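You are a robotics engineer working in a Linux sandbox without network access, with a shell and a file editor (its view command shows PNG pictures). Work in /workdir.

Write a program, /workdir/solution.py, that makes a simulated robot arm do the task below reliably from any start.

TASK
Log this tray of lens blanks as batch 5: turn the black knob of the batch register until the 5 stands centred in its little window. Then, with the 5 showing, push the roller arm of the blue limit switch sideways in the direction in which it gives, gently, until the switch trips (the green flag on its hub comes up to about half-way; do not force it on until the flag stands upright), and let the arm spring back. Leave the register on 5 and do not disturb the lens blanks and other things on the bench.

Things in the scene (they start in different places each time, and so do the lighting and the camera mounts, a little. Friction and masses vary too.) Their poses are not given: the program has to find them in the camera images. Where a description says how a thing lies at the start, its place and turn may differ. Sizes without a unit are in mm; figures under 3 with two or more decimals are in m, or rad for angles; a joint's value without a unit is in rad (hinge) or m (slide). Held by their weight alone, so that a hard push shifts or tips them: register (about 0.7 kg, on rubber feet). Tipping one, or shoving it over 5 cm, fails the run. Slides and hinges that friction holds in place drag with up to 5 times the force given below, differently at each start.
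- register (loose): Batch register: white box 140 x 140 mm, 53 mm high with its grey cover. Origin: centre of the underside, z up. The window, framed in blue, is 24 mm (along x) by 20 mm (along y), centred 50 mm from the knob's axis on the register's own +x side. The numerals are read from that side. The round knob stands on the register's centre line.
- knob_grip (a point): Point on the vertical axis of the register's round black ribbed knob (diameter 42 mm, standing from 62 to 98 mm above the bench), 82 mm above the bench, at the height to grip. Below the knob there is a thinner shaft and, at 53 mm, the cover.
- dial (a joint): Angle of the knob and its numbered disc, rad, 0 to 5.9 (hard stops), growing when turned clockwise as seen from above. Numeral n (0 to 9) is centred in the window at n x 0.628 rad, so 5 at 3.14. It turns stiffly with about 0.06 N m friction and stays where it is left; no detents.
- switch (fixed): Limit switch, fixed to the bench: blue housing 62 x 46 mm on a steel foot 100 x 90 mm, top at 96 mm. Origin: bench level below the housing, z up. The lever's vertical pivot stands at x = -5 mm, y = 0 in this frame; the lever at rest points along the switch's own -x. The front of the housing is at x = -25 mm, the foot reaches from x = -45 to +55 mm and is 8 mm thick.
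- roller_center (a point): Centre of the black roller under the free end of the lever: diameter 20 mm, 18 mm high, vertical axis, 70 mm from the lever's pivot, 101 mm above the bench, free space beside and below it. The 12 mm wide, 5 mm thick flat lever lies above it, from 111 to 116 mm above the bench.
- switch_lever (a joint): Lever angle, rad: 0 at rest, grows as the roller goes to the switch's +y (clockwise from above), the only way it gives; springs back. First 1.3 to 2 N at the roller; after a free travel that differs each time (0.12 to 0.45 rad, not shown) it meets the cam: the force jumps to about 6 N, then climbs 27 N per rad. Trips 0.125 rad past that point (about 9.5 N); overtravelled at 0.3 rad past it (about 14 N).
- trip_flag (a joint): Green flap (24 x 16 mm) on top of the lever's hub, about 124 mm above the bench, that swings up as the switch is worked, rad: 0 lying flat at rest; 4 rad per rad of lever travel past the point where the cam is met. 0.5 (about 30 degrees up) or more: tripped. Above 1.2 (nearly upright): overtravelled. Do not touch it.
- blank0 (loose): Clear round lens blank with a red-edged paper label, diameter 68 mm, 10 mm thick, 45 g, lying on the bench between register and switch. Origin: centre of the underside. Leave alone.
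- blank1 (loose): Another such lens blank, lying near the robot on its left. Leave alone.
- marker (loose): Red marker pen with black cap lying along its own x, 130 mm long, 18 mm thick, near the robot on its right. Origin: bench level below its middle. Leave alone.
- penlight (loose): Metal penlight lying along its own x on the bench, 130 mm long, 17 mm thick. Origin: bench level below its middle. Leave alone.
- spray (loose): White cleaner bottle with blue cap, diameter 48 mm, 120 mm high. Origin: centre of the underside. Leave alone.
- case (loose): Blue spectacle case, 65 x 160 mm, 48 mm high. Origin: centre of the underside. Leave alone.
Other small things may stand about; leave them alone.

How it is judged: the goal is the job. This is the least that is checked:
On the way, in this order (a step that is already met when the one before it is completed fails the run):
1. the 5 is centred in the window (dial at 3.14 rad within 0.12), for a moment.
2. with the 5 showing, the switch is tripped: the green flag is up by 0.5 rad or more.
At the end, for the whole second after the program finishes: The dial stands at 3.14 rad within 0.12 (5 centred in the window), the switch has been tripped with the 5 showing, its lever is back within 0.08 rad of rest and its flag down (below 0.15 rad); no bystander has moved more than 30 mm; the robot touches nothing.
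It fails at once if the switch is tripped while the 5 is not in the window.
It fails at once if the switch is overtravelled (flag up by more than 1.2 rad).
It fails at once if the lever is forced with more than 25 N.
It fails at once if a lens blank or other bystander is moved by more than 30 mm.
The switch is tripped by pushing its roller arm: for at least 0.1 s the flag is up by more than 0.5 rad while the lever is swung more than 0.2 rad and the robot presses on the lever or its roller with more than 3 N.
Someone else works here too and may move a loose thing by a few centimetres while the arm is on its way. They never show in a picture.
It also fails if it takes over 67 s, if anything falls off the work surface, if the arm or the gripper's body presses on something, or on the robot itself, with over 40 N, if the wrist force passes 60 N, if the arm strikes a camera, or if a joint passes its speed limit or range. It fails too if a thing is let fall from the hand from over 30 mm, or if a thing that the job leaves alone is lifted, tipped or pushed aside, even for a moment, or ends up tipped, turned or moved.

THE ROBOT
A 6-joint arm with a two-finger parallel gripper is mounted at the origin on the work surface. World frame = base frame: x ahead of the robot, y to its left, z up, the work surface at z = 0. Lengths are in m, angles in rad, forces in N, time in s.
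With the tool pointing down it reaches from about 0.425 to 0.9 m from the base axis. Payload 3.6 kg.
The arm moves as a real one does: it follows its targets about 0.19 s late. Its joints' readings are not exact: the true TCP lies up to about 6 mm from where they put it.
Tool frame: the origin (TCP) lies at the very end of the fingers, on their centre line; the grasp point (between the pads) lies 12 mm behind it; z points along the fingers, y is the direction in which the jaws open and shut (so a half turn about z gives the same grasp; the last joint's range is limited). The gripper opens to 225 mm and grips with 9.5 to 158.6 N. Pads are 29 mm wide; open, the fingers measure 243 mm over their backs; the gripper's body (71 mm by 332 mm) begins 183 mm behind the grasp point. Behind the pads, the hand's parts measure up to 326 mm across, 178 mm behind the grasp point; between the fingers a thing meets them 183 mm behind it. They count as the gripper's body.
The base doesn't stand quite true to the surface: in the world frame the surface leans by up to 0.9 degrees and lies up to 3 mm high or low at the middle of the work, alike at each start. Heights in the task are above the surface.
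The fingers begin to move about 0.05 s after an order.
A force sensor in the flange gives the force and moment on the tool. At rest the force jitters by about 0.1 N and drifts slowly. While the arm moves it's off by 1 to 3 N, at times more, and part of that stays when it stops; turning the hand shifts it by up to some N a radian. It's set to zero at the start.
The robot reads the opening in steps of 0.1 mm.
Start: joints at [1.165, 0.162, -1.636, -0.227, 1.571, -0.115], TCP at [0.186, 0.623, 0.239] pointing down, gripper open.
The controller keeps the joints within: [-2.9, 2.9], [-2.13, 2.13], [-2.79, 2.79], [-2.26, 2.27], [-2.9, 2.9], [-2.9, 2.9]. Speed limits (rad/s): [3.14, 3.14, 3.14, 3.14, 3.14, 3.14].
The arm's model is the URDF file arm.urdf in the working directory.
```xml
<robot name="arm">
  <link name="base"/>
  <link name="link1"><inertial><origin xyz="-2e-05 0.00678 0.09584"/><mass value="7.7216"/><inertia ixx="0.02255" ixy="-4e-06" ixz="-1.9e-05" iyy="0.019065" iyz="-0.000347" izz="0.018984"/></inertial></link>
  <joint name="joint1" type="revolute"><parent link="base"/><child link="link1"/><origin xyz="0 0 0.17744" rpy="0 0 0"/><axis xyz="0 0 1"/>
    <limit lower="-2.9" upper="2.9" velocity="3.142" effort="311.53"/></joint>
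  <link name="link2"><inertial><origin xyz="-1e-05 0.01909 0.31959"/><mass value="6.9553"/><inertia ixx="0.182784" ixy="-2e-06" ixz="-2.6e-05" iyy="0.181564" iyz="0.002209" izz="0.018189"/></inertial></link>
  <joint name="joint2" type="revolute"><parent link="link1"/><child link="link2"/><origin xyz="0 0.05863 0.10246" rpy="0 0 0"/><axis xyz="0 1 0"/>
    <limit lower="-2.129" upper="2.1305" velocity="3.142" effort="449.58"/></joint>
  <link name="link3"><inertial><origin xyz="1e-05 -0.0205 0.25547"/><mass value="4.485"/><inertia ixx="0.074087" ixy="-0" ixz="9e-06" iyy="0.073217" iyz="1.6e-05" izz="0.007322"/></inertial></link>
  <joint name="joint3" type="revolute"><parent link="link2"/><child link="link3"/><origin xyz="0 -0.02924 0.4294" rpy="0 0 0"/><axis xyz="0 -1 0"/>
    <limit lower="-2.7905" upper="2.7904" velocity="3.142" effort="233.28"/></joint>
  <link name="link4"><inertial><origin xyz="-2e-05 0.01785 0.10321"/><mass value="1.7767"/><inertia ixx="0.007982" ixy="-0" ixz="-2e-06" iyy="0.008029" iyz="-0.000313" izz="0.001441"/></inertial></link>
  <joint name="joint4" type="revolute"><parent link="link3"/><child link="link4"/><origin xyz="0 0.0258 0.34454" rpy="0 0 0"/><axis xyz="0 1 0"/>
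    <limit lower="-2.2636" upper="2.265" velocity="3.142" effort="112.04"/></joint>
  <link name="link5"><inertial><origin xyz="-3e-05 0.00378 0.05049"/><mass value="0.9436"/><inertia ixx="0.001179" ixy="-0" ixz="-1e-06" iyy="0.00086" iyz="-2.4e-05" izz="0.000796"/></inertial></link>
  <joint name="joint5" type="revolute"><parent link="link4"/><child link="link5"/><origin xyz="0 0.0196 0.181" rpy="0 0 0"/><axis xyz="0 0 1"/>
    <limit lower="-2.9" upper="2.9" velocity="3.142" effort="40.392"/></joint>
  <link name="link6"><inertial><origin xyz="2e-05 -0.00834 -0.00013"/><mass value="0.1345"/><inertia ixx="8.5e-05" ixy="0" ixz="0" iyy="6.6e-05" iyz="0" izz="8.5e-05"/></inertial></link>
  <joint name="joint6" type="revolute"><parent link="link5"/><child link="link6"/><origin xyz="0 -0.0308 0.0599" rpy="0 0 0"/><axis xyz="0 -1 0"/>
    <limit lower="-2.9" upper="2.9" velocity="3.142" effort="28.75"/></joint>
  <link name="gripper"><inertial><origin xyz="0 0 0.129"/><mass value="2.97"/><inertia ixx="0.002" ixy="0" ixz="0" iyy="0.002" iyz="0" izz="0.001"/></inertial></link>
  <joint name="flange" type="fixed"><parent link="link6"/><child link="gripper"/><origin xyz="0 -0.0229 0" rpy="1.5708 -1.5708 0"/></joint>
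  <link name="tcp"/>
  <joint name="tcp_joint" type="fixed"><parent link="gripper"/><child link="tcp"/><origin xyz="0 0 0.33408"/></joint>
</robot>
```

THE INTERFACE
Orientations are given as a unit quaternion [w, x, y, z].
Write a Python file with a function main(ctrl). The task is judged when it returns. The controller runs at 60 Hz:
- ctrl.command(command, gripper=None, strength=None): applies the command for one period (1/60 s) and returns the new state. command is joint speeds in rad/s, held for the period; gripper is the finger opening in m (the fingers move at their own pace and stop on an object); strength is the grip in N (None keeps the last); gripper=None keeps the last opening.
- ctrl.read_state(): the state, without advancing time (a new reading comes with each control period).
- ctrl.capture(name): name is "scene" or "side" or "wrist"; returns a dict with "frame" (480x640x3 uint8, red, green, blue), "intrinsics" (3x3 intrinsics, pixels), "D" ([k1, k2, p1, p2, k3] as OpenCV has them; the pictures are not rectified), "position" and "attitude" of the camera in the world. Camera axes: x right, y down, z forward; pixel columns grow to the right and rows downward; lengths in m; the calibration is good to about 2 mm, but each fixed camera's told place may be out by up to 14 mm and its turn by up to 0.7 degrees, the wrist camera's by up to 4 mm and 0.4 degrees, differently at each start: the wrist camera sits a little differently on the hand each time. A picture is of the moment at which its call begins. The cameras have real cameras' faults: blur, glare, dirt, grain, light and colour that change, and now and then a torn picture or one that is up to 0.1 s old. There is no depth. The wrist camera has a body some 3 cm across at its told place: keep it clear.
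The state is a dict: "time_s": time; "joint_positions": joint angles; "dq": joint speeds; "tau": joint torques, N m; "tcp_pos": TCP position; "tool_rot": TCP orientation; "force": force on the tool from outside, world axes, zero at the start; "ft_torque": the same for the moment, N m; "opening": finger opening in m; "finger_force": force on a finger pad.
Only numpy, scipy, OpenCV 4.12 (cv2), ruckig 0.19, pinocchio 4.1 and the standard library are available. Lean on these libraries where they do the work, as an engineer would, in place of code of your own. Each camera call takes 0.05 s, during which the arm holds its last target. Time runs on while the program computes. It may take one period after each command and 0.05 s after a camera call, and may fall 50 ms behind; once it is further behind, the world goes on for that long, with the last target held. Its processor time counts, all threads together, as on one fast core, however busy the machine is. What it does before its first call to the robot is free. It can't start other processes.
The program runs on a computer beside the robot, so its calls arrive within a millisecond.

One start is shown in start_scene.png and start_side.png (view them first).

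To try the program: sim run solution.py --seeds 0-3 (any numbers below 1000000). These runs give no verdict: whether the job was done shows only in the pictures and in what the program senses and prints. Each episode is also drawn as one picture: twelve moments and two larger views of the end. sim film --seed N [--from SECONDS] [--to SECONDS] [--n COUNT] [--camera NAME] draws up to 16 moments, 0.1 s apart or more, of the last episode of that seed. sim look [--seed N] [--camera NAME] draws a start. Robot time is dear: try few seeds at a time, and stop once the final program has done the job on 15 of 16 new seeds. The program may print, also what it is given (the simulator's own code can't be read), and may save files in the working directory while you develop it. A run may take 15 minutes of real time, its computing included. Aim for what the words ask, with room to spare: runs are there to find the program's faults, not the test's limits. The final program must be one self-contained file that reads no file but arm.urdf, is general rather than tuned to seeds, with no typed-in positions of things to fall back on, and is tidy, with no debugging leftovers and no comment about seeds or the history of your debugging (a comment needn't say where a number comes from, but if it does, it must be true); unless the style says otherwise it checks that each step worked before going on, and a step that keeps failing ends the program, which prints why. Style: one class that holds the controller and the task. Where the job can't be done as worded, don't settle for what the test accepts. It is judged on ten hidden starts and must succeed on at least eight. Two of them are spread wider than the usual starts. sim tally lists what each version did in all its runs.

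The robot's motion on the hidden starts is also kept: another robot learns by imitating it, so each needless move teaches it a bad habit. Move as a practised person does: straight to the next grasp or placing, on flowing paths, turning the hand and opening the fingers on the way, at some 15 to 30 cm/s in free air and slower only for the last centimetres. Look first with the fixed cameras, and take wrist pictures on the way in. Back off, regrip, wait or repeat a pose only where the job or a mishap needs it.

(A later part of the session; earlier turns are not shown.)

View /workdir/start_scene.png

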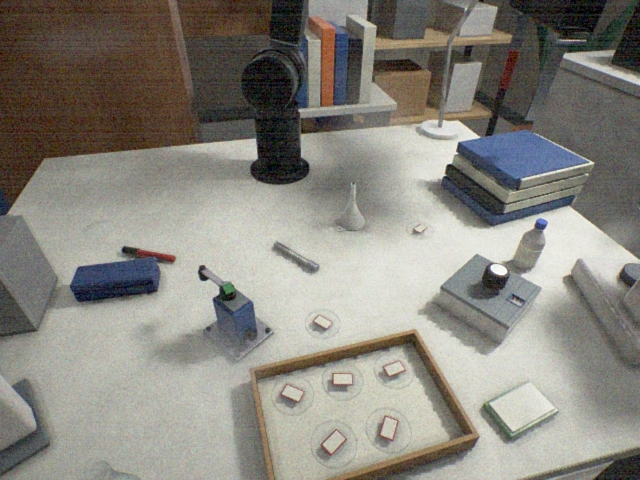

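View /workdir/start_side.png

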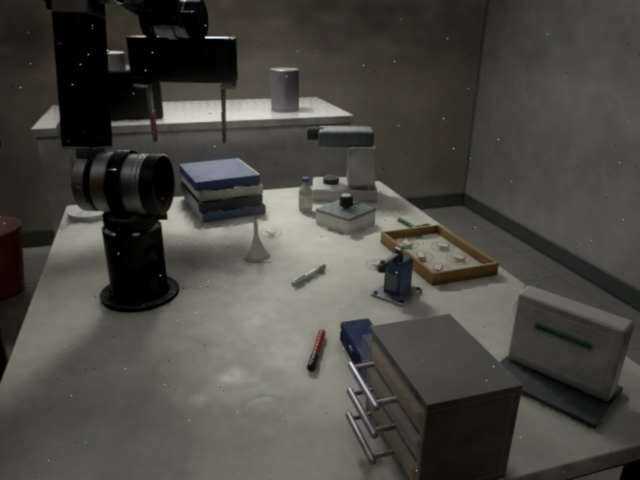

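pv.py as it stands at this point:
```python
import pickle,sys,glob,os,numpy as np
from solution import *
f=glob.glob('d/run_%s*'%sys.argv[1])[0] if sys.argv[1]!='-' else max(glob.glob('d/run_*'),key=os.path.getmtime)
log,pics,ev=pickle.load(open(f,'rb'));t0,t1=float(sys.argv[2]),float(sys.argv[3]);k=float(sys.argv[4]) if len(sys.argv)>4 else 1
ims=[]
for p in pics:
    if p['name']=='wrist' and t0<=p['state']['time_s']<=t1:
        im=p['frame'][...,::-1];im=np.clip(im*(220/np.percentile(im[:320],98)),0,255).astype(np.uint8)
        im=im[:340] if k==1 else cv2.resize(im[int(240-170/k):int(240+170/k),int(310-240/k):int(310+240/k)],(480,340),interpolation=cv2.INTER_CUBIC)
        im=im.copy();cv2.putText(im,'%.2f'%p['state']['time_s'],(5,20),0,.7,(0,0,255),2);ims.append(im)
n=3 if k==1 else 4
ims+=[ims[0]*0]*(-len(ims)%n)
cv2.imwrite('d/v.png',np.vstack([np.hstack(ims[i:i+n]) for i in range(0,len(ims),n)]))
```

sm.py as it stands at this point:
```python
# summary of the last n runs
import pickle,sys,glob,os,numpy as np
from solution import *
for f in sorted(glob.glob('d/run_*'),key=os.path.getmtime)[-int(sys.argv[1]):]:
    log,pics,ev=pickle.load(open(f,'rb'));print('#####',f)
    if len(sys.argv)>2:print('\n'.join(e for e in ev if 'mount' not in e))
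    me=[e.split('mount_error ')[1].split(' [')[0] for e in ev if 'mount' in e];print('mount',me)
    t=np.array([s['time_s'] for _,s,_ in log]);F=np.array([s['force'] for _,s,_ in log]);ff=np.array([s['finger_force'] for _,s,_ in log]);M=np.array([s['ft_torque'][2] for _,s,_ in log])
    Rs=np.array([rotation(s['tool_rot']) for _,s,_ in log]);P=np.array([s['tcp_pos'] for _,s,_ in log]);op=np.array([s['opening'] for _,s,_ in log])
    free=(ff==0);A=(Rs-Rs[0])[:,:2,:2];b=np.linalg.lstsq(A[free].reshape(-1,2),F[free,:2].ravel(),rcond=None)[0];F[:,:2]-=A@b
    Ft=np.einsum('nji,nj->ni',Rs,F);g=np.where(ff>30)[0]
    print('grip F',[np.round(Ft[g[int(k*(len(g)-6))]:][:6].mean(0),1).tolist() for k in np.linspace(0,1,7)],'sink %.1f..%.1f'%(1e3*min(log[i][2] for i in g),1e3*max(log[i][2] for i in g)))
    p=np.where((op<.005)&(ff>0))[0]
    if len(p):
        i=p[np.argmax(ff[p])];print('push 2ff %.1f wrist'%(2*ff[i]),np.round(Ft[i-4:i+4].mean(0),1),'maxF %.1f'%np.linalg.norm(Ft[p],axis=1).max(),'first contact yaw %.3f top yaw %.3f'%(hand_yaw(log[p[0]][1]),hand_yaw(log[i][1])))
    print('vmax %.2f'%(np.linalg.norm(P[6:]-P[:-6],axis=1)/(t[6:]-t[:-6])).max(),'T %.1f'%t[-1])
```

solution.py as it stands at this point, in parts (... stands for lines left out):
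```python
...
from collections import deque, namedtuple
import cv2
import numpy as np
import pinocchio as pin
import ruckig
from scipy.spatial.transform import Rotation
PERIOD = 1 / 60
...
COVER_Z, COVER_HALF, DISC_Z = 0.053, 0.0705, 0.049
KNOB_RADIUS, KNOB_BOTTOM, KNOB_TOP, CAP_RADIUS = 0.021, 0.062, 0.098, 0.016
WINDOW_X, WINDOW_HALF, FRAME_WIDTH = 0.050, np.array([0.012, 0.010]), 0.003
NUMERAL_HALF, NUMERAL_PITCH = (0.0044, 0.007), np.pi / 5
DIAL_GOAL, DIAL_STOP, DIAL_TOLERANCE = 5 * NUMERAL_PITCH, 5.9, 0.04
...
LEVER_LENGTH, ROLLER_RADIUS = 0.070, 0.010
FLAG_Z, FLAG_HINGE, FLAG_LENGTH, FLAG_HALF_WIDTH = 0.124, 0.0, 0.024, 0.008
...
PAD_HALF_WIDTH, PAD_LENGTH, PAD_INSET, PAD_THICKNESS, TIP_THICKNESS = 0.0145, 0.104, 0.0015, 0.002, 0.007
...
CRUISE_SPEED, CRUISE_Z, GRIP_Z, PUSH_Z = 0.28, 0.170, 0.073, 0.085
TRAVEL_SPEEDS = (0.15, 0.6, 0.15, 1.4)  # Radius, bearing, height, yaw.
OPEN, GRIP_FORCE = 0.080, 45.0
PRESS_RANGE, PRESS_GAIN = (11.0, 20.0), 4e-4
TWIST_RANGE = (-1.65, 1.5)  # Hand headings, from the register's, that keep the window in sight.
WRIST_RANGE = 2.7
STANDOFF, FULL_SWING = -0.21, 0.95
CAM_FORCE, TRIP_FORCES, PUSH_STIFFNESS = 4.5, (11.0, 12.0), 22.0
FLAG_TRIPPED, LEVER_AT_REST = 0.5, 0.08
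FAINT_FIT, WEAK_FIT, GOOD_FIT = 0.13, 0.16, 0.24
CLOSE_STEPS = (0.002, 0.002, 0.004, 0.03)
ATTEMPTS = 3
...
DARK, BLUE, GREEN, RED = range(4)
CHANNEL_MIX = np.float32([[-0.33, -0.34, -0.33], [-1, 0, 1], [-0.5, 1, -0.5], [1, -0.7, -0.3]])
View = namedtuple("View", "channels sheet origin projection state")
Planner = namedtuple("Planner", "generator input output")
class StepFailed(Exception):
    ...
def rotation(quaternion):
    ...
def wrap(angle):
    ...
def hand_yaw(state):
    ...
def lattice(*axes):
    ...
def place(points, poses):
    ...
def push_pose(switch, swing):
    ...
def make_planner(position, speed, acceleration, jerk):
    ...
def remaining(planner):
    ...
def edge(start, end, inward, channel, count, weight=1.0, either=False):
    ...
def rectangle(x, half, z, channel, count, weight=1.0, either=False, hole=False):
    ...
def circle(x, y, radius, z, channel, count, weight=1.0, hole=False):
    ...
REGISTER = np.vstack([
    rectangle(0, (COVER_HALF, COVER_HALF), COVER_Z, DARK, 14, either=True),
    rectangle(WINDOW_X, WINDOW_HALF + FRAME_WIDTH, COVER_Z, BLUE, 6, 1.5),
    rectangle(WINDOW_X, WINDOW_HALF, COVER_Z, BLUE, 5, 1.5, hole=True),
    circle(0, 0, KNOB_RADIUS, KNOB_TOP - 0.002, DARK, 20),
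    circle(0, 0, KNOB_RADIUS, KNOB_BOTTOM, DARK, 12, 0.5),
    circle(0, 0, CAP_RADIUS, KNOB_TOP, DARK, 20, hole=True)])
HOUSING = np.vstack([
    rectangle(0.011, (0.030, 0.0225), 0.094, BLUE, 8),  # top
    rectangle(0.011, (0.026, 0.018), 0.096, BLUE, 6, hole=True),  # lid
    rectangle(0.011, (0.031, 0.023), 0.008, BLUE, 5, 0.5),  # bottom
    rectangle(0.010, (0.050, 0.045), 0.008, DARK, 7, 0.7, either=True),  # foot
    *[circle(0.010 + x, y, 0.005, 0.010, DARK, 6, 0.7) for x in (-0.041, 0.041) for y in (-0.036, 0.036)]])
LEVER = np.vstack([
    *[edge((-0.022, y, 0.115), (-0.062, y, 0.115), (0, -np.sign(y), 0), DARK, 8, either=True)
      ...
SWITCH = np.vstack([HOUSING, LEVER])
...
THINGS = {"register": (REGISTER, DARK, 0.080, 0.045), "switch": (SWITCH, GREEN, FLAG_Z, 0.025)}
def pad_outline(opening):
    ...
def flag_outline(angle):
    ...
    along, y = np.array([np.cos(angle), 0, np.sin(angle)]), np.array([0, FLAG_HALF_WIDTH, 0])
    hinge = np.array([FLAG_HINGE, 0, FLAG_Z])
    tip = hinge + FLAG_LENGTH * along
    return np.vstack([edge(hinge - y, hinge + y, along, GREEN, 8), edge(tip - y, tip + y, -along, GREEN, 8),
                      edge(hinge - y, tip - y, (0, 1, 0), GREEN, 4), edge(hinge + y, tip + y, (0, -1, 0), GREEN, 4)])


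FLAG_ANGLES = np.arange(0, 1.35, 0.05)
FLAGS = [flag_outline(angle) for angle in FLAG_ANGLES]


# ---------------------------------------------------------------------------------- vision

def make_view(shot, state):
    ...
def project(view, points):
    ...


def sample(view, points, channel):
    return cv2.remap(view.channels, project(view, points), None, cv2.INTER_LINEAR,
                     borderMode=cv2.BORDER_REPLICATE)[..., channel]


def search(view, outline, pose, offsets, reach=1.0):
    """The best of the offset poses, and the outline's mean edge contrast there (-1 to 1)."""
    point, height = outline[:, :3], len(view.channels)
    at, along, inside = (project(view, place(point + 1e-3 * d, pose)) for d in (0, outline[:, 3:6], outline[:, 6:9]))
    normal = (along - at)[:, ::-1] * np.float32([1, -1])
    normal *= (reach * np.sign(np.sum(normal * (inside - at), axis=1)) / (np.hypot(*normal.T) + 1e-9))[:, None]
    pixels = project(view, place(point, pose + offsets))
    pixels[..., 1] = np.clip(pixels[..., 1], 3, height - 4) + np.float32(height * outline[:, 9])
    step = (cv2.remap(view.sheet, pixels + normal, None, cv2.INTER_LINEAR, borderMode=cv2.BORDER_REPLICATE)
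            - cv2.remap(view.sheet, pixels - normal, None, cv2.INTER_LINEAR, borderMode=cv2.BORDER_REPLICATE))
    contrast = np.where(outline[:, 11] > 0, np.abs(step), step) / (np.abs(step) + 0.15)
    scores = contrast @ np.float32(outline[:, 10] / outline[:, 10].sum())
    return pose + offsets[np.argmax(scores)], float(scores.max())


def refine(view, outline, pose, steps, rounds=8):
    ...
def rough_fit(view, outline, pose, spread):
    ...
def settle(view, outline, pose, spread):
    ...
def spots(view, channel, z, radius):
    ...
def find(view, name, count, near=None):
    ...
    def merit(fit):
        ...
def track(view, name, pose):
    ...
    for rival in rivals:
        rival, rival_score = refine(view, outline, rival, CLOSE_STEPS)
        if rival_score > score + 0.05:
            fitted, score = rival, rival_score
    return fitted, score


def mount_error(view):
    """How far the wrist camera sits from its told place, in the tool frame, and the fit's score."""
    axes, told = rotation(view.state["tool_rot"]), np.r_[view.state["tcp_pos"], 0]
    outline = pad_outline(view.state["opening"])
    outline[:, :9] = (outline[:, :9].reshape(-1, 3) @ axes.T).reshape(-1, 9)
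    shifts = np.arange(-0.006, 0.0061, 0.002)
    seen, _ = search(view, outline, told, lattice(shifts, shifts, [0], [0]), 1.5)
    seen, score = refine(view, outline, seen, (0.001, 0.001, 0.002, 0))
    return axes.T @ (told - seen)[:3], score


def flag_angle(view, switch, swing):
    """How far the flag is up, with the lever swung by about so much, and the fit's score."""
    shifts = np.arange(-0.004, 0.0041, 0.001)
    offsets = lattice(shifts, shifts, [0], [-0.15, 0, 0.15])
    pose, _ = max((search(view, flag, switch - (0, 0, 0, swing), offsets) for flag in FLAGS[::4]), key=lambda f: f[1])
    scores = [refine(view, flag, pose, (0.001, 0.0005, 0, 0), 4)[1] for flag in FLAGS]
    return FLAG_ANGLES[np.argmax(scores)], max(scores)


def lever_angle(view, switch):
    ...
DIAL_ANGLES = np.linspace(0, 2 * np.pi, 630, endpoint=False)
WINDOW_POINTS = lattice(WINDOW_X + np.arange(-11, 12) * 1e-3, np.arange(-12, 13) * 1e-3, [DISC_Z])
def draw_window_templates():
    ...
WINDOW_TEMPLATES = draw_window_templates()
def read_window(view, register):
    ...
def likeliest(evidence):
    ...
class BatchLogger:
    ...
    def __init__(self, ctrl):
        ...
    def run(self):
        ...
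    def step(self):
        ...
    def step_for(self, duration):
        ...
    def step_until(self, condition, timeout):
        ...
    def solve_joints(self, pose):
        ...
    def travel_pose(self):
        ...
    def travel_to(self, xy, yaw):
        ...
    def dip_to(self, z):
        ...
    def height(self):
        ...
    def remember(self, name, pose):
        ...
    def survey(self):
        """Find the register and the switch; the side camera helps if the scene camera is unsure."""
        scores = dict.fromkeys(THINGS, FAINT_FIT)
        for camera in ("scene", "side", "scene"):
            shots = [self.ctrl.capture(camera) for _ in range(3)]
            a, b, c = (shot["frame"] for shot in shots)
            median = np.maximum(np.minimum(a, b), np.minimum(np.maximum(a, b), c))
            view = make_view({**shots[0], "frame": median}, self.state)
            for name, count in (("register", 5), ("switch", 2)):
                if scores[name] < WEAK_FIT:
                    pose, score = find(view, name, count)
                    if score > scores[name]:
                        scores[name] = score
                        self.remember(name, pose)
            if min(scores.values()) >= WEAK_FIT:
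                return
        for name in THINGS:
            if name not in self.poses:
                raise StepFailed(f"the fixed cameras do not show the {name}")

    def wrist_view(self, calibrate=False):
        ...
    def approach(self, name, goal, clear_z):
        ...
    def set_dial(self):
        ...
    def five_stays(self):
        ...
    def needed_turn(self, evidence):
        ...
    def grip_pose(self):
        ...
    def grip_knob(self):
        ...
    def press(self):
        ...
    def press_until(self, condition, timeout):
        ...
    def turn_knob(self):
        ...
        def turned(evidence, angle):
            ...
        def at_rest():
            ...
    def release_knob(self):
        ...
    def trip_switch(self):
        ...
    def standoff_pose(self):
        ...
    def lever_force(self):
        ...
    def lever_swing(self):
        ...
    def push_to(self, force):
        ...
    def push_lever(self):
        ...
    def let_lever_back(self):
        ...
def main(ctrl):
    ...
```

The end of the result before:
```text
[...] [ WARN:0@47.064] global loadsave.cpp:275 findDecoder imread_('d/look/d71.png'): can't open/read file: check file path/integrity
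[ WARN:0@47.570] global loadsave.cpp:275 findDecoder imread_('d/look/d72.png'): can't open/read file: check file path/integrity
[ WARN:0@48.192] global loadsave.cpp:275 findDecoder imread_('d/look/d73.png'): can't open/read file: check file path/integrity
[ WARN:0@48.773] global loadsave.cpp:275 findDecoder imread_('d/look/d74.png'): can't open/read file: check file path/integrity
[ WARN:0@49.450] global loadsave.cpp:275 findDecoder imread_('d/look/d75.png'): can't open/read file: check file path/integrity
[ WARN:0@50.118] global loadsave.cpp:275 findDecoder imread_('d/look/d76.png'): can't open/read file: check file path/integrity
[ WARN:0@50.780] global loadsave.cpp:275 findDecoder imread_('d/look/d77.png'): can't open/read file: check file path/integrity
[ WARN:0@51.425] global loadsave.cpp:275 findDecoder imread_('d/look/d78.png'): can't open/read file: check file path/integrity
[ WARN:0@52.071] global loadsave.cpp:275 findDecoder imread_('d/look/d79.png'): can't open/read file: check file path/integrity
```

```bash
cd /workdir; python3 - <<'E'
s=open('solution.py').read()
def rep(a,b):
    global s
    assert s.count(a)==1,a
    s=s.replace(a,b)
rep("""for camera in ("scene", "side", "scene"):""","""for camera, handicap in (("scene", 0.0), ("side", 0.06), ("scene", 0.0)):""")
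rep("""                    if score > scores[name]:
                        scores[name] = score
""","""                    if score - handicap > scores[name]:
                        scores[name] = score - handicap
""")
open('solution.py','w').write(s)
E
python3 mk.py; sim run dev.py --seeds 26,28,31,56 | grep -v drawn; python3 sm.py 4 v
```

```text
seed 26: ran (16.98 s, 0.08 s of it while the program computed)
  peaks (forces smoothed over 0.04 s; joint_speed as a share of its limit): {'wrist_N': 13.05, 'joint_speed': 0.43}
  printed:
    Done: the register shows 5, and the switch was tripped and has sprung back.
    10813_1485_5846 T=15.5
seed 28: ran (15.39 s, 0.07 s of it while the program computed)
  peaks (forces smoothed over 0.04 s; joint_speed as a share of its limit): {'wrist_N': 25.72, 'joint_speed': 0.39}
  printed:
    Done: the register shows 5, and the switch was tripped and has sprung back.
    10682_1121_5734 T=13.9
seed 31: ran (17.62 s, 0.09 s of it while the program computed)
  peaks (forces smoothed over 0.04 s; joint_speed as a share of its limit): {'wrist_N': 14.18, 'joint_speed': 0.43}
  printed:
    Done: the register shows 5, and the switch was tripped and has sprung back.
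    10774_1506_6037 T=16.2
seed 56: ran (1.93 s, 0.08 s of it while the program computed)
  peaks (forces smoothed over 0.04 s; joint_speed as a share of its limit): {'wrist_N': 0.29, 'joint_speed': 0.0}
  printed:
    Stopped: the fixed cameras do not show the register
    10917_1611_6113 T=0.0
4 run
##### d/run_10917_1611_6113.pkl
0.00 find register [0.5969 0.0854 0.     0.318 ] 0.10 [359ms]
0.00 find switch [ 0.5211 -0.2291  0.     -0.3112] 0.23 [215ms]
0.00 find register [ 0.5005 -0.1868  0.     -0.4872] 0.18 [362ms]
0.00 find register [0.5975 0.085  0.     0.306 ] 0.10 [349ms]
Stopped: the fixed cameras do not show the register
mount []
Traceback (most recent call last):
  File "/workdir/sm.py", line 10, in <module>
    free=(ff==0);A=(Rs-Rs[0])[:,:2,:2];b=np.linalg.lstsq(A[free].reshape(-1,2),F[free,:2].ravel(),rcond=None)[0];F[:,:2]-=A@b
                       ~~^^^
IndexError: index 0 is out of bounds for axis 0 with size 0
```

```bash
cd /workdir; sed -i 's/^    me=\[e.split/    if not log:continue\n    me=[e.split/' sm.py; python3 sm.py 4 v; python3 - <<'E'
from solution import *
import pickle,glob
log,pics,ev=pickle.load(open(glob.glob('d/run_10917*')[0],'rb'))
v=make_view(pics[0],None);sp=spots(v,DARK,.08,.045)[:8];print(sp)
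im=cv2.undistort(pics[0]['frame'],pics[0]['intrinsics'],np.array(pics[0]['D']))[...,::-1].copy()
k=3;im=cv2.resize(im[160:400,40:640],None,fx=k,fy=k,interpolation=cv2.INTER_CUBIC)
for i,u in enumerate(project(v,np.c_[sp,np.full(8,.08)])):cv2.putText(im,'.%d'%i,(int((u[0]-40)*k),int((u[1]-160)*k)),0,.6,(0,0,255),2)
cv2.imwrite('d/v.png',im)
print(max((refine(v,REGISTER,rough_fit(v,REGISTER,np.array([.57,.09,0,y]),.04)[0],(.002,.002,0,.04)) for y in np.arange(-1,1,.3)),key=lambda f:f[1]))
E
```

View /workdir/d/v.png

```text
##### d/run_10917_1611_6113.pkl
0.00 find register [0.5969 0.0854 0.     0.318 ] 0.10 [359ms]
0.00 find switch [ 0.5211 -0.2291  0.     -0.3112] 0.23 [215ms]
0.00 find register [ 0.5005 -0.1868  0.     -0.4872] 0.18 [362ms]
0.00 find register [0.5975 0.085  0.     0.306 ] 0.10 [349ms]
Stopped: the fixed cameras do not show the register
##### d/run_10774_1506_6037.pkl
0.00 find register [ 0.4645 -0.2825  0.      0.0864] 0.28 [412ms]
0.00 find switch [ 0.5448  0.0933  0.     -0.3233] 0.37 [230ms]
4.36 track register [ 4.735e-01 -2.736e-01  4.000e-04  5.860e-02] 0.36 tcp [ 0.509 -0.225  0.179] [30ms]
4.36 read_window [ 4.735e-01 -2.736e-01  4.000e-04  5.860e-02] psi 1.49 0.698 lead 2.7 [7ms]
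4.66 track register [ 0.4734 -0.2734  0.0012  0.0618] 0.41 tcp [ 0.48  -0.27   0.174] [23ms]
4.66 read_window [ 0.4734 -0.2734  0.0012  0.0618] psi 1.50 0.728 lead 5.3 [7ms]
4.96 track register [ 0.4732 -0.2738  0.002   0.057 ] 0.44 tcp [ 0.471 -0.283  0.156] [23ms]
4.96 read_window [ 0.4732 -0.2738  0.002   0.057 ] psi 1.51 0.708 lead 6.3 [7ms]
5.41 == approach -> None
5.94 == grip_knob -> True
6.83 read_window [ 0.4756 -0.2745  0.002   0.0522] psi 0.99 1.207 lead 12.0 [6ms]
7.24 read_window [ 0.4771 -0.2756  0.004   0.0621] psi 0.47 1.735 lead 7.4 [10ms]
7.66 read_window [ 0.4761 -0.2766  0.0026  0.0641] psi -0.04 2.244 lead 4.7 [7ms]
8.07 read_window [ 0.4752 -0.2759 -0.0005  0.0586] psi -0.55 2.763 lead 1.0 [7ms]
8.68 read_window [ 0.4754 -0.2771  0.0023  0.0681] psi -0.93 3.122 lead 7.6 [9ms]
8.68 == turn_knob -> True
9.32 == release_knob -> None
9.78 read_window [ 4.748e-01 -2.760e-01  3.000e-04  5.780e-02] psi -0.89 3.132 lead 6.8 [3ms]
10.88 track switch [ 0.5576  0.0956  0.0008 -0.3233] 0.42 tcp [0.504 0.002 0.173] [15ms]
11.18 track switch [ 0.5579  0.0965 -0.0014 -0.3218] 0.49 tcp [0.49  0.059 0.172] [27ms]
11.49 track switch [ 0.5585  0.096   0.005  -0.3201] 0.49 tcp [0.485 0.084 0.153] [31ms]
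11.82 == approach -> None
14.06 == push_to -> True
14.06 flag_angle 0.75 0.60 [100ms]
16.18 lever_angle 0.03 [15ms]
16.18 == let_lever_back -> None
mount ['[-0.3 -2.6 -1.5] 0.57', '[-0.7 -2.6 -1.8] 0.59', '[-0.6 -2.6 -2.8] 0.59']
grip F [[-0.0, -3.8, -7.8], [0.2, -5.9, -11.1], [-0.8, 0.3, -7.0], [-1.3, 1.5, -11.3], [-2.5, 6.5, -12.0], [0.7, 3.9, -12.0], [0.6, 6.6, -12.3]] sink 0.0..1.1
push 2ff 10.9 wrist [-0.8 10.6 -3.4] maxF 12.0 first contact yaw -0.301 top yaw -0.875
vmax 0.28 T 16.2
##### d/run_10682_1121_5734.pkl
0.00 find register [0.5932 0.3786 0.     0.1823] 0.35 [387ms]
0.00 find switch [ 0.6364 -0.0969  0.      0.6084] 0.31 [223ms]
2.19 find register [0.6073 0.3618 0.     0.1184] 0.13 [131ms]
2.19 track register [0.6065 0.3646 0.007  0.1319] 0.14 tcp [0.535 0.434 0.183] [175ms]
2.49 find register [0.6569 0.3125 0.     0.0533] 0.11 [151ms]
2.49 track register [0.5978 0.3709 0.0111 0.1333] 0.24 tcp [0.575 0.392 0.175] [199ms]
2.49 read_window [0.5978 0.3709 0.0111 0.1333] psi 1.51 4.039 lead 0.1 [8ms]
2.79 track register [0.5991 0.3697 0.0084 0.1333] 0.24 tcp [0.591 0.38  0.17 ] [24ms]
2.79 read_window [0.5991 0.3697 0.0084 0.1333] psi 1.54 hidden [3ms]
3.09 find register [0.5756 0.4187 0.     0.1208] 0.08 [163ms]
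3.09 track register [0.5974 0.3694 0.008  0.1333] 0.23 tcp [0.598 0.376 0.152] [207ms]
3.09 read_window [0.5974 0.3694 0.008  0.1333] psi 1.52 hidden [4ms]
3.46 == approach -> None
4.03 == grip_knob -> True
4.66 read_window [0.5993 0.3694 0.0093 0.1377] psi 1.29 1.735 lead 5.5 [3ms]
5.11 read_window [0.6001 0.3691 0.008  0.1373] psi 0.79 2.234 lead 0.8 [7ms]
5.59 read_window [0.6007 0.369  0.0097 0.1259] psi 0.30 2.753 lead 1.1 [7ms]
6.19 read_window [0.6007 0.368  0.0089 0.1359] psi -0.09 3.132 lead 6.1 [3ms]
6.19 == turn_knob -> True
6.83 == release_knob -> None
7.28 read_window [0.6008 0.3687 0.0072 0.1359] psi -0.06 3.142 lead 5.2 [8ms]
9.06 track switch [ 0.6383 -0.1088  0.0089  0.6196] 0.27 tcp [ 0.627 -0.104  0.17 ] [23ms]
9.36 track switch [ 0.637  -0.1097  0.0047  0.5987] 0.30 tcp [ 0.609 -0.15   0.169] [23ms]
9.66 track switch [ 0.6373 -0.1097  0.0084  0.6116] 0.41 tcp [ 0.604 -0.17   0.154] [30ms]
9.93 == approach -> None
11.93 == push_to -> True
11.93 flag_angle 0.80 0.44 [67ms]
13.94 lever_angle -0.00 [16ms]
13.94 == let_lever_back -> None
mount ['[-0.3  2.7 -6.1] 0.34', '[-0.7  2.3 -6.3] 0.37', '[-0.7  2.2 -6.3] 0.34', '[-1.   2.2 -6.1] 0.35']
grip F [[-0.4, -4.4, -5.6], [-2.3, -8.9, -13.7], [-2.4, 1.9, -4.7], [-1.0, 4.1, -8.5], [-0.4, 8.7, -13.7], [-1.5, 11.7, -19.0], [-2.6, 14.1, -21.7]] sink 0.0..1.2
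push 2ff 10.9 wrist [ 0.3 11.7  3.8] maxF 12.7 first contact yaw 0.635 top yaw 0.138
vmax 0.28 T 13.9
##### d/run_10813_1485_5846.pkl
0.00 find register [0.5826 0.1353 0.     0.0661] 0.38 [382ms]
0.00 find switch [ 0.606  -0.218   0.     -0.4655] 0.28 [215ms]
2.85 track register [0.5866 0.1174 0.0086 0.0274] 0.26 tcp [0.575 0.194 0.181] [27ms]
2.85 read_window [0.5866 0.1174 0.0086 0.0274] psi 1.49 hidden [4ms]
3.15 track register [0.5836 0.125  0.0054 0.0381] 0.34 tcp [0.584 0.147 0.174] [24ms]
3.15 read_window [0.5836 0.125  0.0054 0.0381] psi 1.51 hidden [3ms]
3.45 track register [0.5831 0.1254 0.0065 0.0449] 0.38 tcp [0.588 0.124 0.155] [29ms]
3.45 read_window [0.5831 0.1254 0.0065 0.0449] psi 1.49 0.918 lead 0.0 [7ms]
3.82 == approach -> None
4.35 == grip_knob -> True
4.98 read_window [0.5873 0.1259 0.0057 0.0381] psi 1.30 0.688 lead 7.1 [7ms]
5.43 read_window [0.5872 0.125  0.0055 0.0309] psi 0.80 1.187 lead 11.3 [7ms]
5.88 read_window [0.5865 0.1242 0.0044 0.0236] psi 0.28 1.705 lead 6.4 [7ms]
6.30 read_window [0.586  0.1244 0.0046 0.0112] psi -0.22 0.519 lead 0.8 [8ms]
6.72 read_window [ 0.586   0.1241  0.0056 -0.0439] psi -0.67 2.673 lead 10.6 [6ms]
7.30 read_window [ 0.5861  0.125   0.0046 -0.0146] psi -1.09 3.082 lead 6.4 [11ms]
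7.85 read_window [ 0.5861  0.1251  0.0048 -0.0131] psi -1.14 3.132 lead 7.9 [3ms]
7.85 == turn_knob -> True
8.48 == release_knob -> None
8.93 read_window [ 0.5857  0.125   0.0041 -0.0103] psi -1.10 3.142 lead 7.4 [4ms]
9.57 track switch [ 0.5869 -0.2288  0.0057 -0.3604] 0.28 tcp [ 0.588 -0.024  0.17 ] [28ms]
9.88 track switch [ 0.5865 -0.2308  0.0061 -0.3659] 0.27 tcp [ 0.577 -0.101  0.171] [24ms]
10.20 track switch [ 0.5851 -0.2332  0.0049 -0.3711] 0.36 tcp [ 0.553 -0.171  0.171] [27ms]
10.50 track switch [ 0.5846 -0.2341  0.0094 -0.3815] 0.32 tcp [ 0.528 -0.218  0.165] [25ms]
10.98 == approach -> None
13.35 == push_to -> True
13.35 flag_angle 0.70 0.40 [47ms]
15.53 lever_angle -0.01 [16ms]
15.53 == let_lever_back -> None
mount ['[-2.6  5.  -2.8] 0.45', '[-2.5  3.8 -1.1] 0.49', '[ 4.9  2.  -1.7] 0.52']
grip F [[-2.6, -1.7, -6.4], [-1.3, -6.1, -11.1], [-1.0, -5.6, -11.4], [-1.2, -3.1, -4.2], [-0.8, -4.0, -7.4], [-1.4, -4.7, -9.1], [-1.3, -5.5, -9.9]] sink 0.0..2.0
push 2ff 10.9 wrist [ 0.2 10.9 -1. ] maxF 11.5 first contact yaw -0.394 top yaw -1.035
vmax 0.28 T 15.5
[[ 0.448  0.224]
 [ 0.408 -0.208]
 [ 0.6    0.092]
 [ 0.704  0.596]
 [ 0.424 -0.3  ]
 [ 0.912 -0.028]
 [ 0.608 -0.232]
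 [ 0.5   -0.232]]
(array([ 0.56850865,  0.1       ,  0.        , -0.26617537]), 0.27371251583099365)
```

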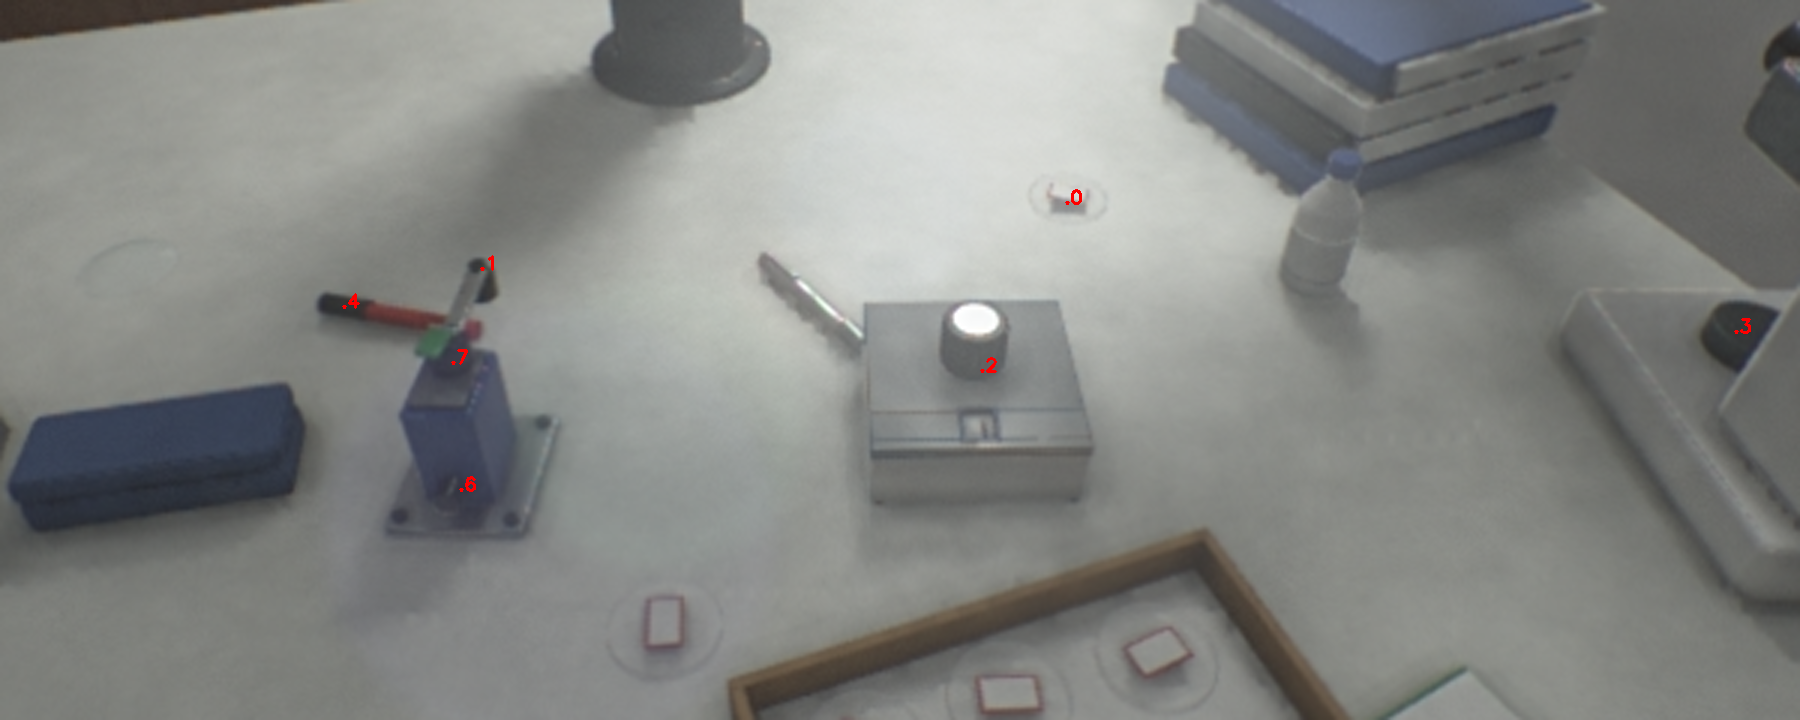

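```bash
cd /workdir; cat > disp.py <<'E'
import pickle,sys,glob,os,re
from solution import *
import solution as S
for f in sorted(glob.glob('d/run_*'),key=os.path.getmtime)[-int(sys.argv[1]):]:
    log,pics,ev=pickle.load(open(f,'rb'))
    if not log:continue
    sc=[p for p in pics if p['name']=='scene'];v0=make_view(sc[0],None);v1=make_view(sc[-1],None)
    p0=find(v0,'register',5)[0];p0,s0=refine(v0,REGISTER,p0,(.001,.001,0,.02));p1,s1=refine(v1,REGISTER,rough_fit(v1,REGISTER,p0,.06)[0],(.002,.002,0,.04),10)
    print(f[6:11],'moved',np.round((p1-p0)[:2]*1e3,1),'turned %.3f'%(p1[3]-p0[3]),'%.2f %.2f'%(s0,s1),[e.split('mount_error ')[1].split(' [')[0] for e in ev if 'mount' in e])
E
python3 disp.py 8; python3 pv.py 10813 2 5.5 2
```

View /workdir/d/v.png

```text
10770 moved [1.5 1.1] turned -0.021 0.39 0.36 ['[ 2.7  3.5 -0.5] 0.63', '[ 3.2  3.4 -0.6] 0.61', '[ 3.3  3.3 -0.9] 0.60', '[ 3.5  3.5 -1.5] 0.60', '[ 3.4  3.6 -4.4] 0.63']
10875 moved [2.8 0.4] turned -0.008 0.38 0.37 ['[ 3.7  0.1 -3.7] 0.45', '[ 3.5 -0.2 -1.5] 0.47', '[ 3.6 -0.1 -5.5] 0.52']
10861 moved [3. 1.] turned -0.012 0.34 0.38 ['[1.5 0.7 0.8] 0.67', '[ 1.2  0.6 -0.1] 0.70', '[ 0.7  0.4 -1.2] 0.70', '[ 0.9  0.5 -2. ] 0.71']
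10894 moved [ 1.4 -0.5] turned 0.003 0.38 0.36 ['[ 1.9  0.7 -1.3] 0.70', '[ 1.5  0.7 -0.5] 0.71', '[ 1.4  0.6 -0.5] 0.71']
10774 moved [1.6 1.8] turned -0.004 0.28 0.28 ['[-0.3 -2.6 -1.5] 0.57', '[-0.7 -2.6 -1.8] 0.59', '[-0.6 -2.6 -2.8] 0.59']
10682 moved [0.6 2.2] turned -0.010 0.35 0.35 ['[-0.3  2.7 -6.1] 0.34', '[-0.7  2.3 -6.3] 0.37', '[-0.7  2.2 -6.3] 0.34', '[-1.   2.2 -6.1] 0.35']
10813 moved [  7.9 -10.1] turned -0.058 0.38 0.39 ['[-2.6  5.  -2.8] 0.45', '[-2.5  3.8 -1.1] 0.49', '[ 4.9  2.  -1.7] 0.52']
```

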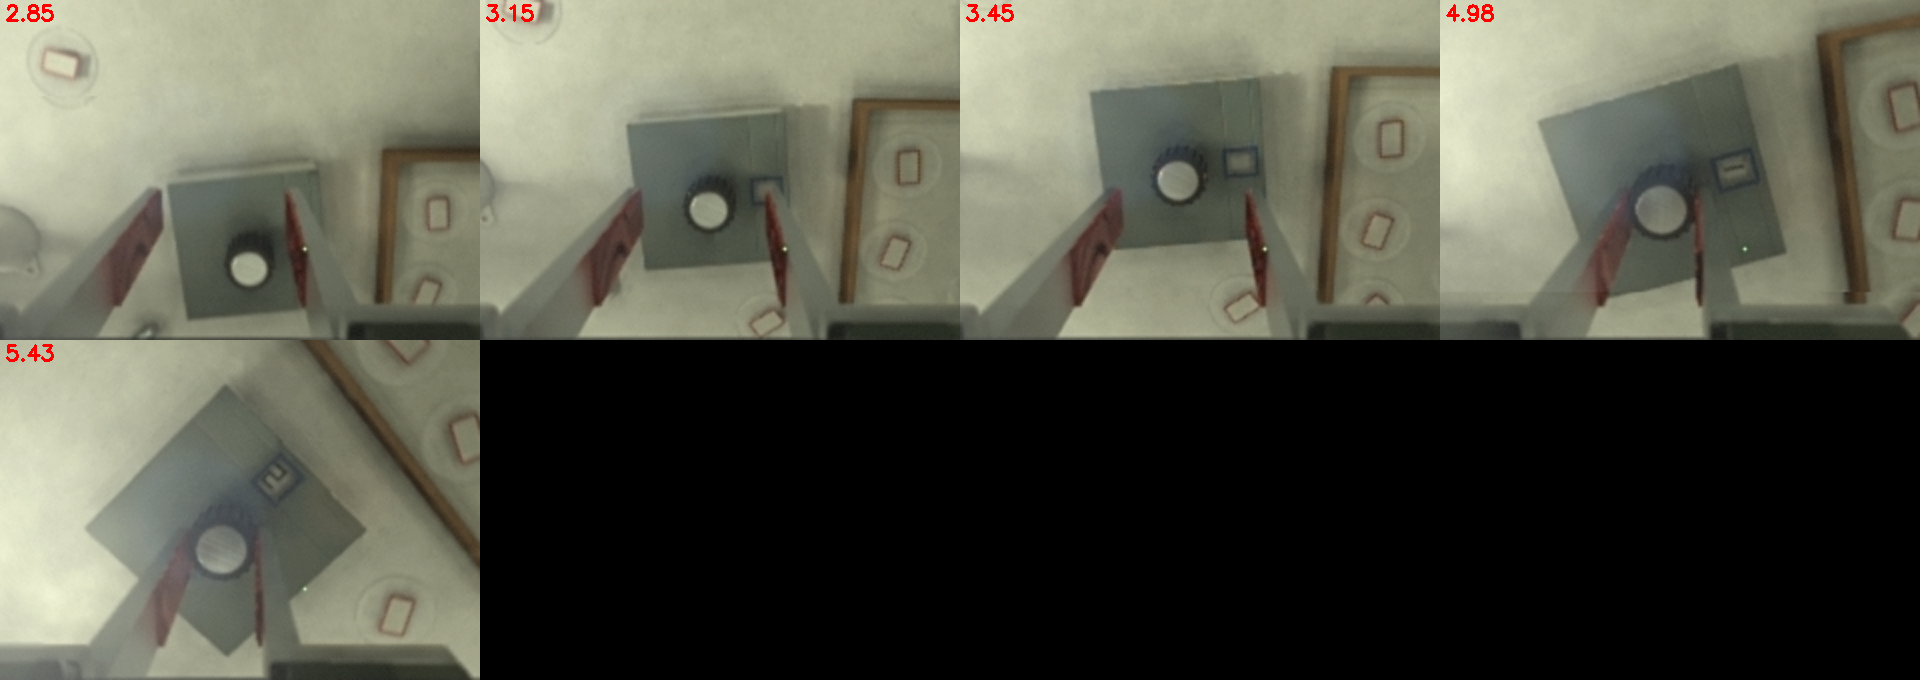

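```bash
cd /workdir; for s in 0 1 2 3 4; do f=$(sim look --seed $s --camera wrist | awk '{print $2}'); mv $f d/look/w$s.png; done
python3 - <<'E'
s=open('solution.py').read()
def rep(a,b):
    global s
    assert s.count(a)==1,a
    s=s.replace(a,b)
rep('''def search(view, outline, pose, offsets, reach=1.0):
    """The best of the offset poses, and the outline's mean edge contrast there (-1 to 1)."""''','''def contrast(view, outline, pose, offsets, reach=1.0):
    """The outline's mean edge contrast, from -1 to 1, at each offset from a pose."""''')
rep('''    contrast = np.where(outline[:, 11] > 0, np.abs(step), step) / (np.abs(step) + 0.15)
    scores = contrast @ np.float32(outline[:, 10] / outline[:, 10].sum())
''','''    votes = np.where(outline[:, 11] > 0, np.abs(step), step) / (np.abs(step) + 0.15)
    return votes @ np.float32(outline[:, 10] / outline[:, 10].sum())


def search(view, outline, pose, offsets, reach=1.0):
    """The best of the offset poses, and its contrast as a score."""
    scores = contrast(view, outline, pose, offsets, reach)
''')
a=s.index("def mount_error");b=s.index("def flag_angle")
s=s[:a]+'''def mount_scores(view):
    """How well the pads fit for each of the errors that the wrist camera's told place may have."""
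    axes = rotation(view.state["tool_rot"])
    outline = pad_outline(view.state["opening"])
    outline[:, :9] = (outline[:, :9].reshape(-1, 3) @ axes.T).reshape(-1, 9)
    offsets = np.c_[-MOUNT_ERRORS @ axes.T, np.zeros(len(MOUNT_ERRORS))]
    return contrast(view, outline, np.r_[view.state["tcp_pos"], 0], offsets)


'''+s[b:]
rep('''FLAG_ANGLES = np''','''MOUNT_ERRORS = lattice(*[np.linspace(-0.006, 0.006, 17)] * 2, np.linspace(-0.004, 0.004, 5))
FLAG_ANGLES = np''')
open('solution.py','w').write(s)
E
cat > t8.py <<'E'
import pickle,glob,itertools
import solution as S
from solution import *
w0=pickle.load(open(glob.glob('d/cap0*')[0],'rb'));st=w0['state'];w0=w0['wrist'][0]
D=[]
for seed,tag in((1,'10770'),(2,'10875'),(3,'10894'),(4,'10861'),(26,'10813'),(28,'10682'),(31,'10774')):
    log,pics,ev=pickle.load(open(glob.glob('d/run_%s*'%tag)[0],'rb'))
    D.append((seed,make_view({**w0,'frame':cv2.imread(f'd/look/w{seed}.png')[...,::-1].copy()},st),[make_view(p,p['state']) for p in pics if p['name']=='wrist' and abs(p['state']['opening']-.08)<.001][:3]))
def est(sc):
    w=np.exp((sc-sc.max())/.01);return w@MOUNT_ERRORS/w.sum()*1e3
def mk(inset,th,tz,x,tip):
    def f(opening):
        edges,z=[],-.8*PAD_LENGTH
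        for side in(-1,1):
            face=side*(opening/2+inset);back=face+side*th
            for ch,wt in((RED,1.),(DARK,.4)):
                edges+=[edge((-x,face,tz),(x,face,tz),(0,0,-1),ch,10,wt),edge((-x,face,tz),(-x,face,z),(1,0,0),ch,12,wt)]
            edges.append(edge((x,back,tz),(x,back,z),(-1,0,0),RED,12))
            if tip:edges.append(edge((x,face,tz),(x,face+side*.005,tz),(-1,0,0),DARK,4,1.,True))
        return np.vstack(edges)
    return f
res=[]
for par in itertools.product((.0005,.001,.0015),(.0005,.0015,.0025),(0,-.002,-.004),(.0135,.0145),(1,)):
    S.pad_outline=mk(*par);A=[];B=[];sc=0
    for seed,v,vs in D:
        a=mount_scores(v);b=np.mean([mount_scores(u) for u in vs],0);A.append(est(a));B.append(est(b));sc+=(a+b).max()/2/len(D)
    A,B=np.array(A),np.array(B);res.append((sc,par,A,B))
res.sort(key=lambda r:-r[0])
for sc,par,A,B in res[:8]:print('%.3f'%sc,par,np.round(A.mean(0),1),np.round(np.median(B-A,0),1))
print(np.round(np.hstack(res[0][2:]),1))
E
OMP_NUM_THREADS=1 python3 t8.py
```

```text
0.567 (0.0005, 0.0015, 0, 0.0135, 1) [-1.3  0.2  1.7] [ 0.8  0.3 -0.3]
0.567 (0.0005, 0.0015, -0.002, 0.0135, 1) [-1.3  0.2  0. ] [0.7 0.2 0.7]
0.567 (0.0005, 0.0025, 0, 0.0135, 1) [-1.1  0.2  1.6] [ 1.3  0.4 -0.7]
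0.567 (0.0005, 0.0025, -0.002, 0.0135, 1) [-1.2  0.2 -0.1] [1.2 0.4 0.2]
0.567 (0.0005, 0.0015, -0.004, 0.0135, 1) [-1.3  0.2 -1.7] [0.6 0.2 1.6]
0.567 (0.0005, 0.0025, -0.004, 0.0135, 1) [-1.2  0.2 -1.8] [1.1 0.3 1.2]
0.566 (0.001, 0.0015, 0, 0.0135, 1) [-0.9  0.3  0.6] [ 1.3  0.3 -0.7]
0.566 (0.001, 0.0015, -0.002, 0.0135, 1) [-0.9  0.3 -1.2] [1.2 0.3 0.3]
[[-0.1  2.7  2.7  0.7  2.9  2.4]
 [ 1.1 -0.8  0.8  1.1 -0.6  1.3]
 [-1.5  0.1  3.5 -0.3  0.2  2.3]
 [-2.4 -0.2  0.9 -1.1  0.1  2.5]
 [ 1.7  1.4  2.3 -3.6  3.3  1.2]
 [-4.1  1.4 -0.5 -3.3  1.9 -0.5]
 [-3.8 -3.1  2.2 -2.9 -2.9  1.8]]
```

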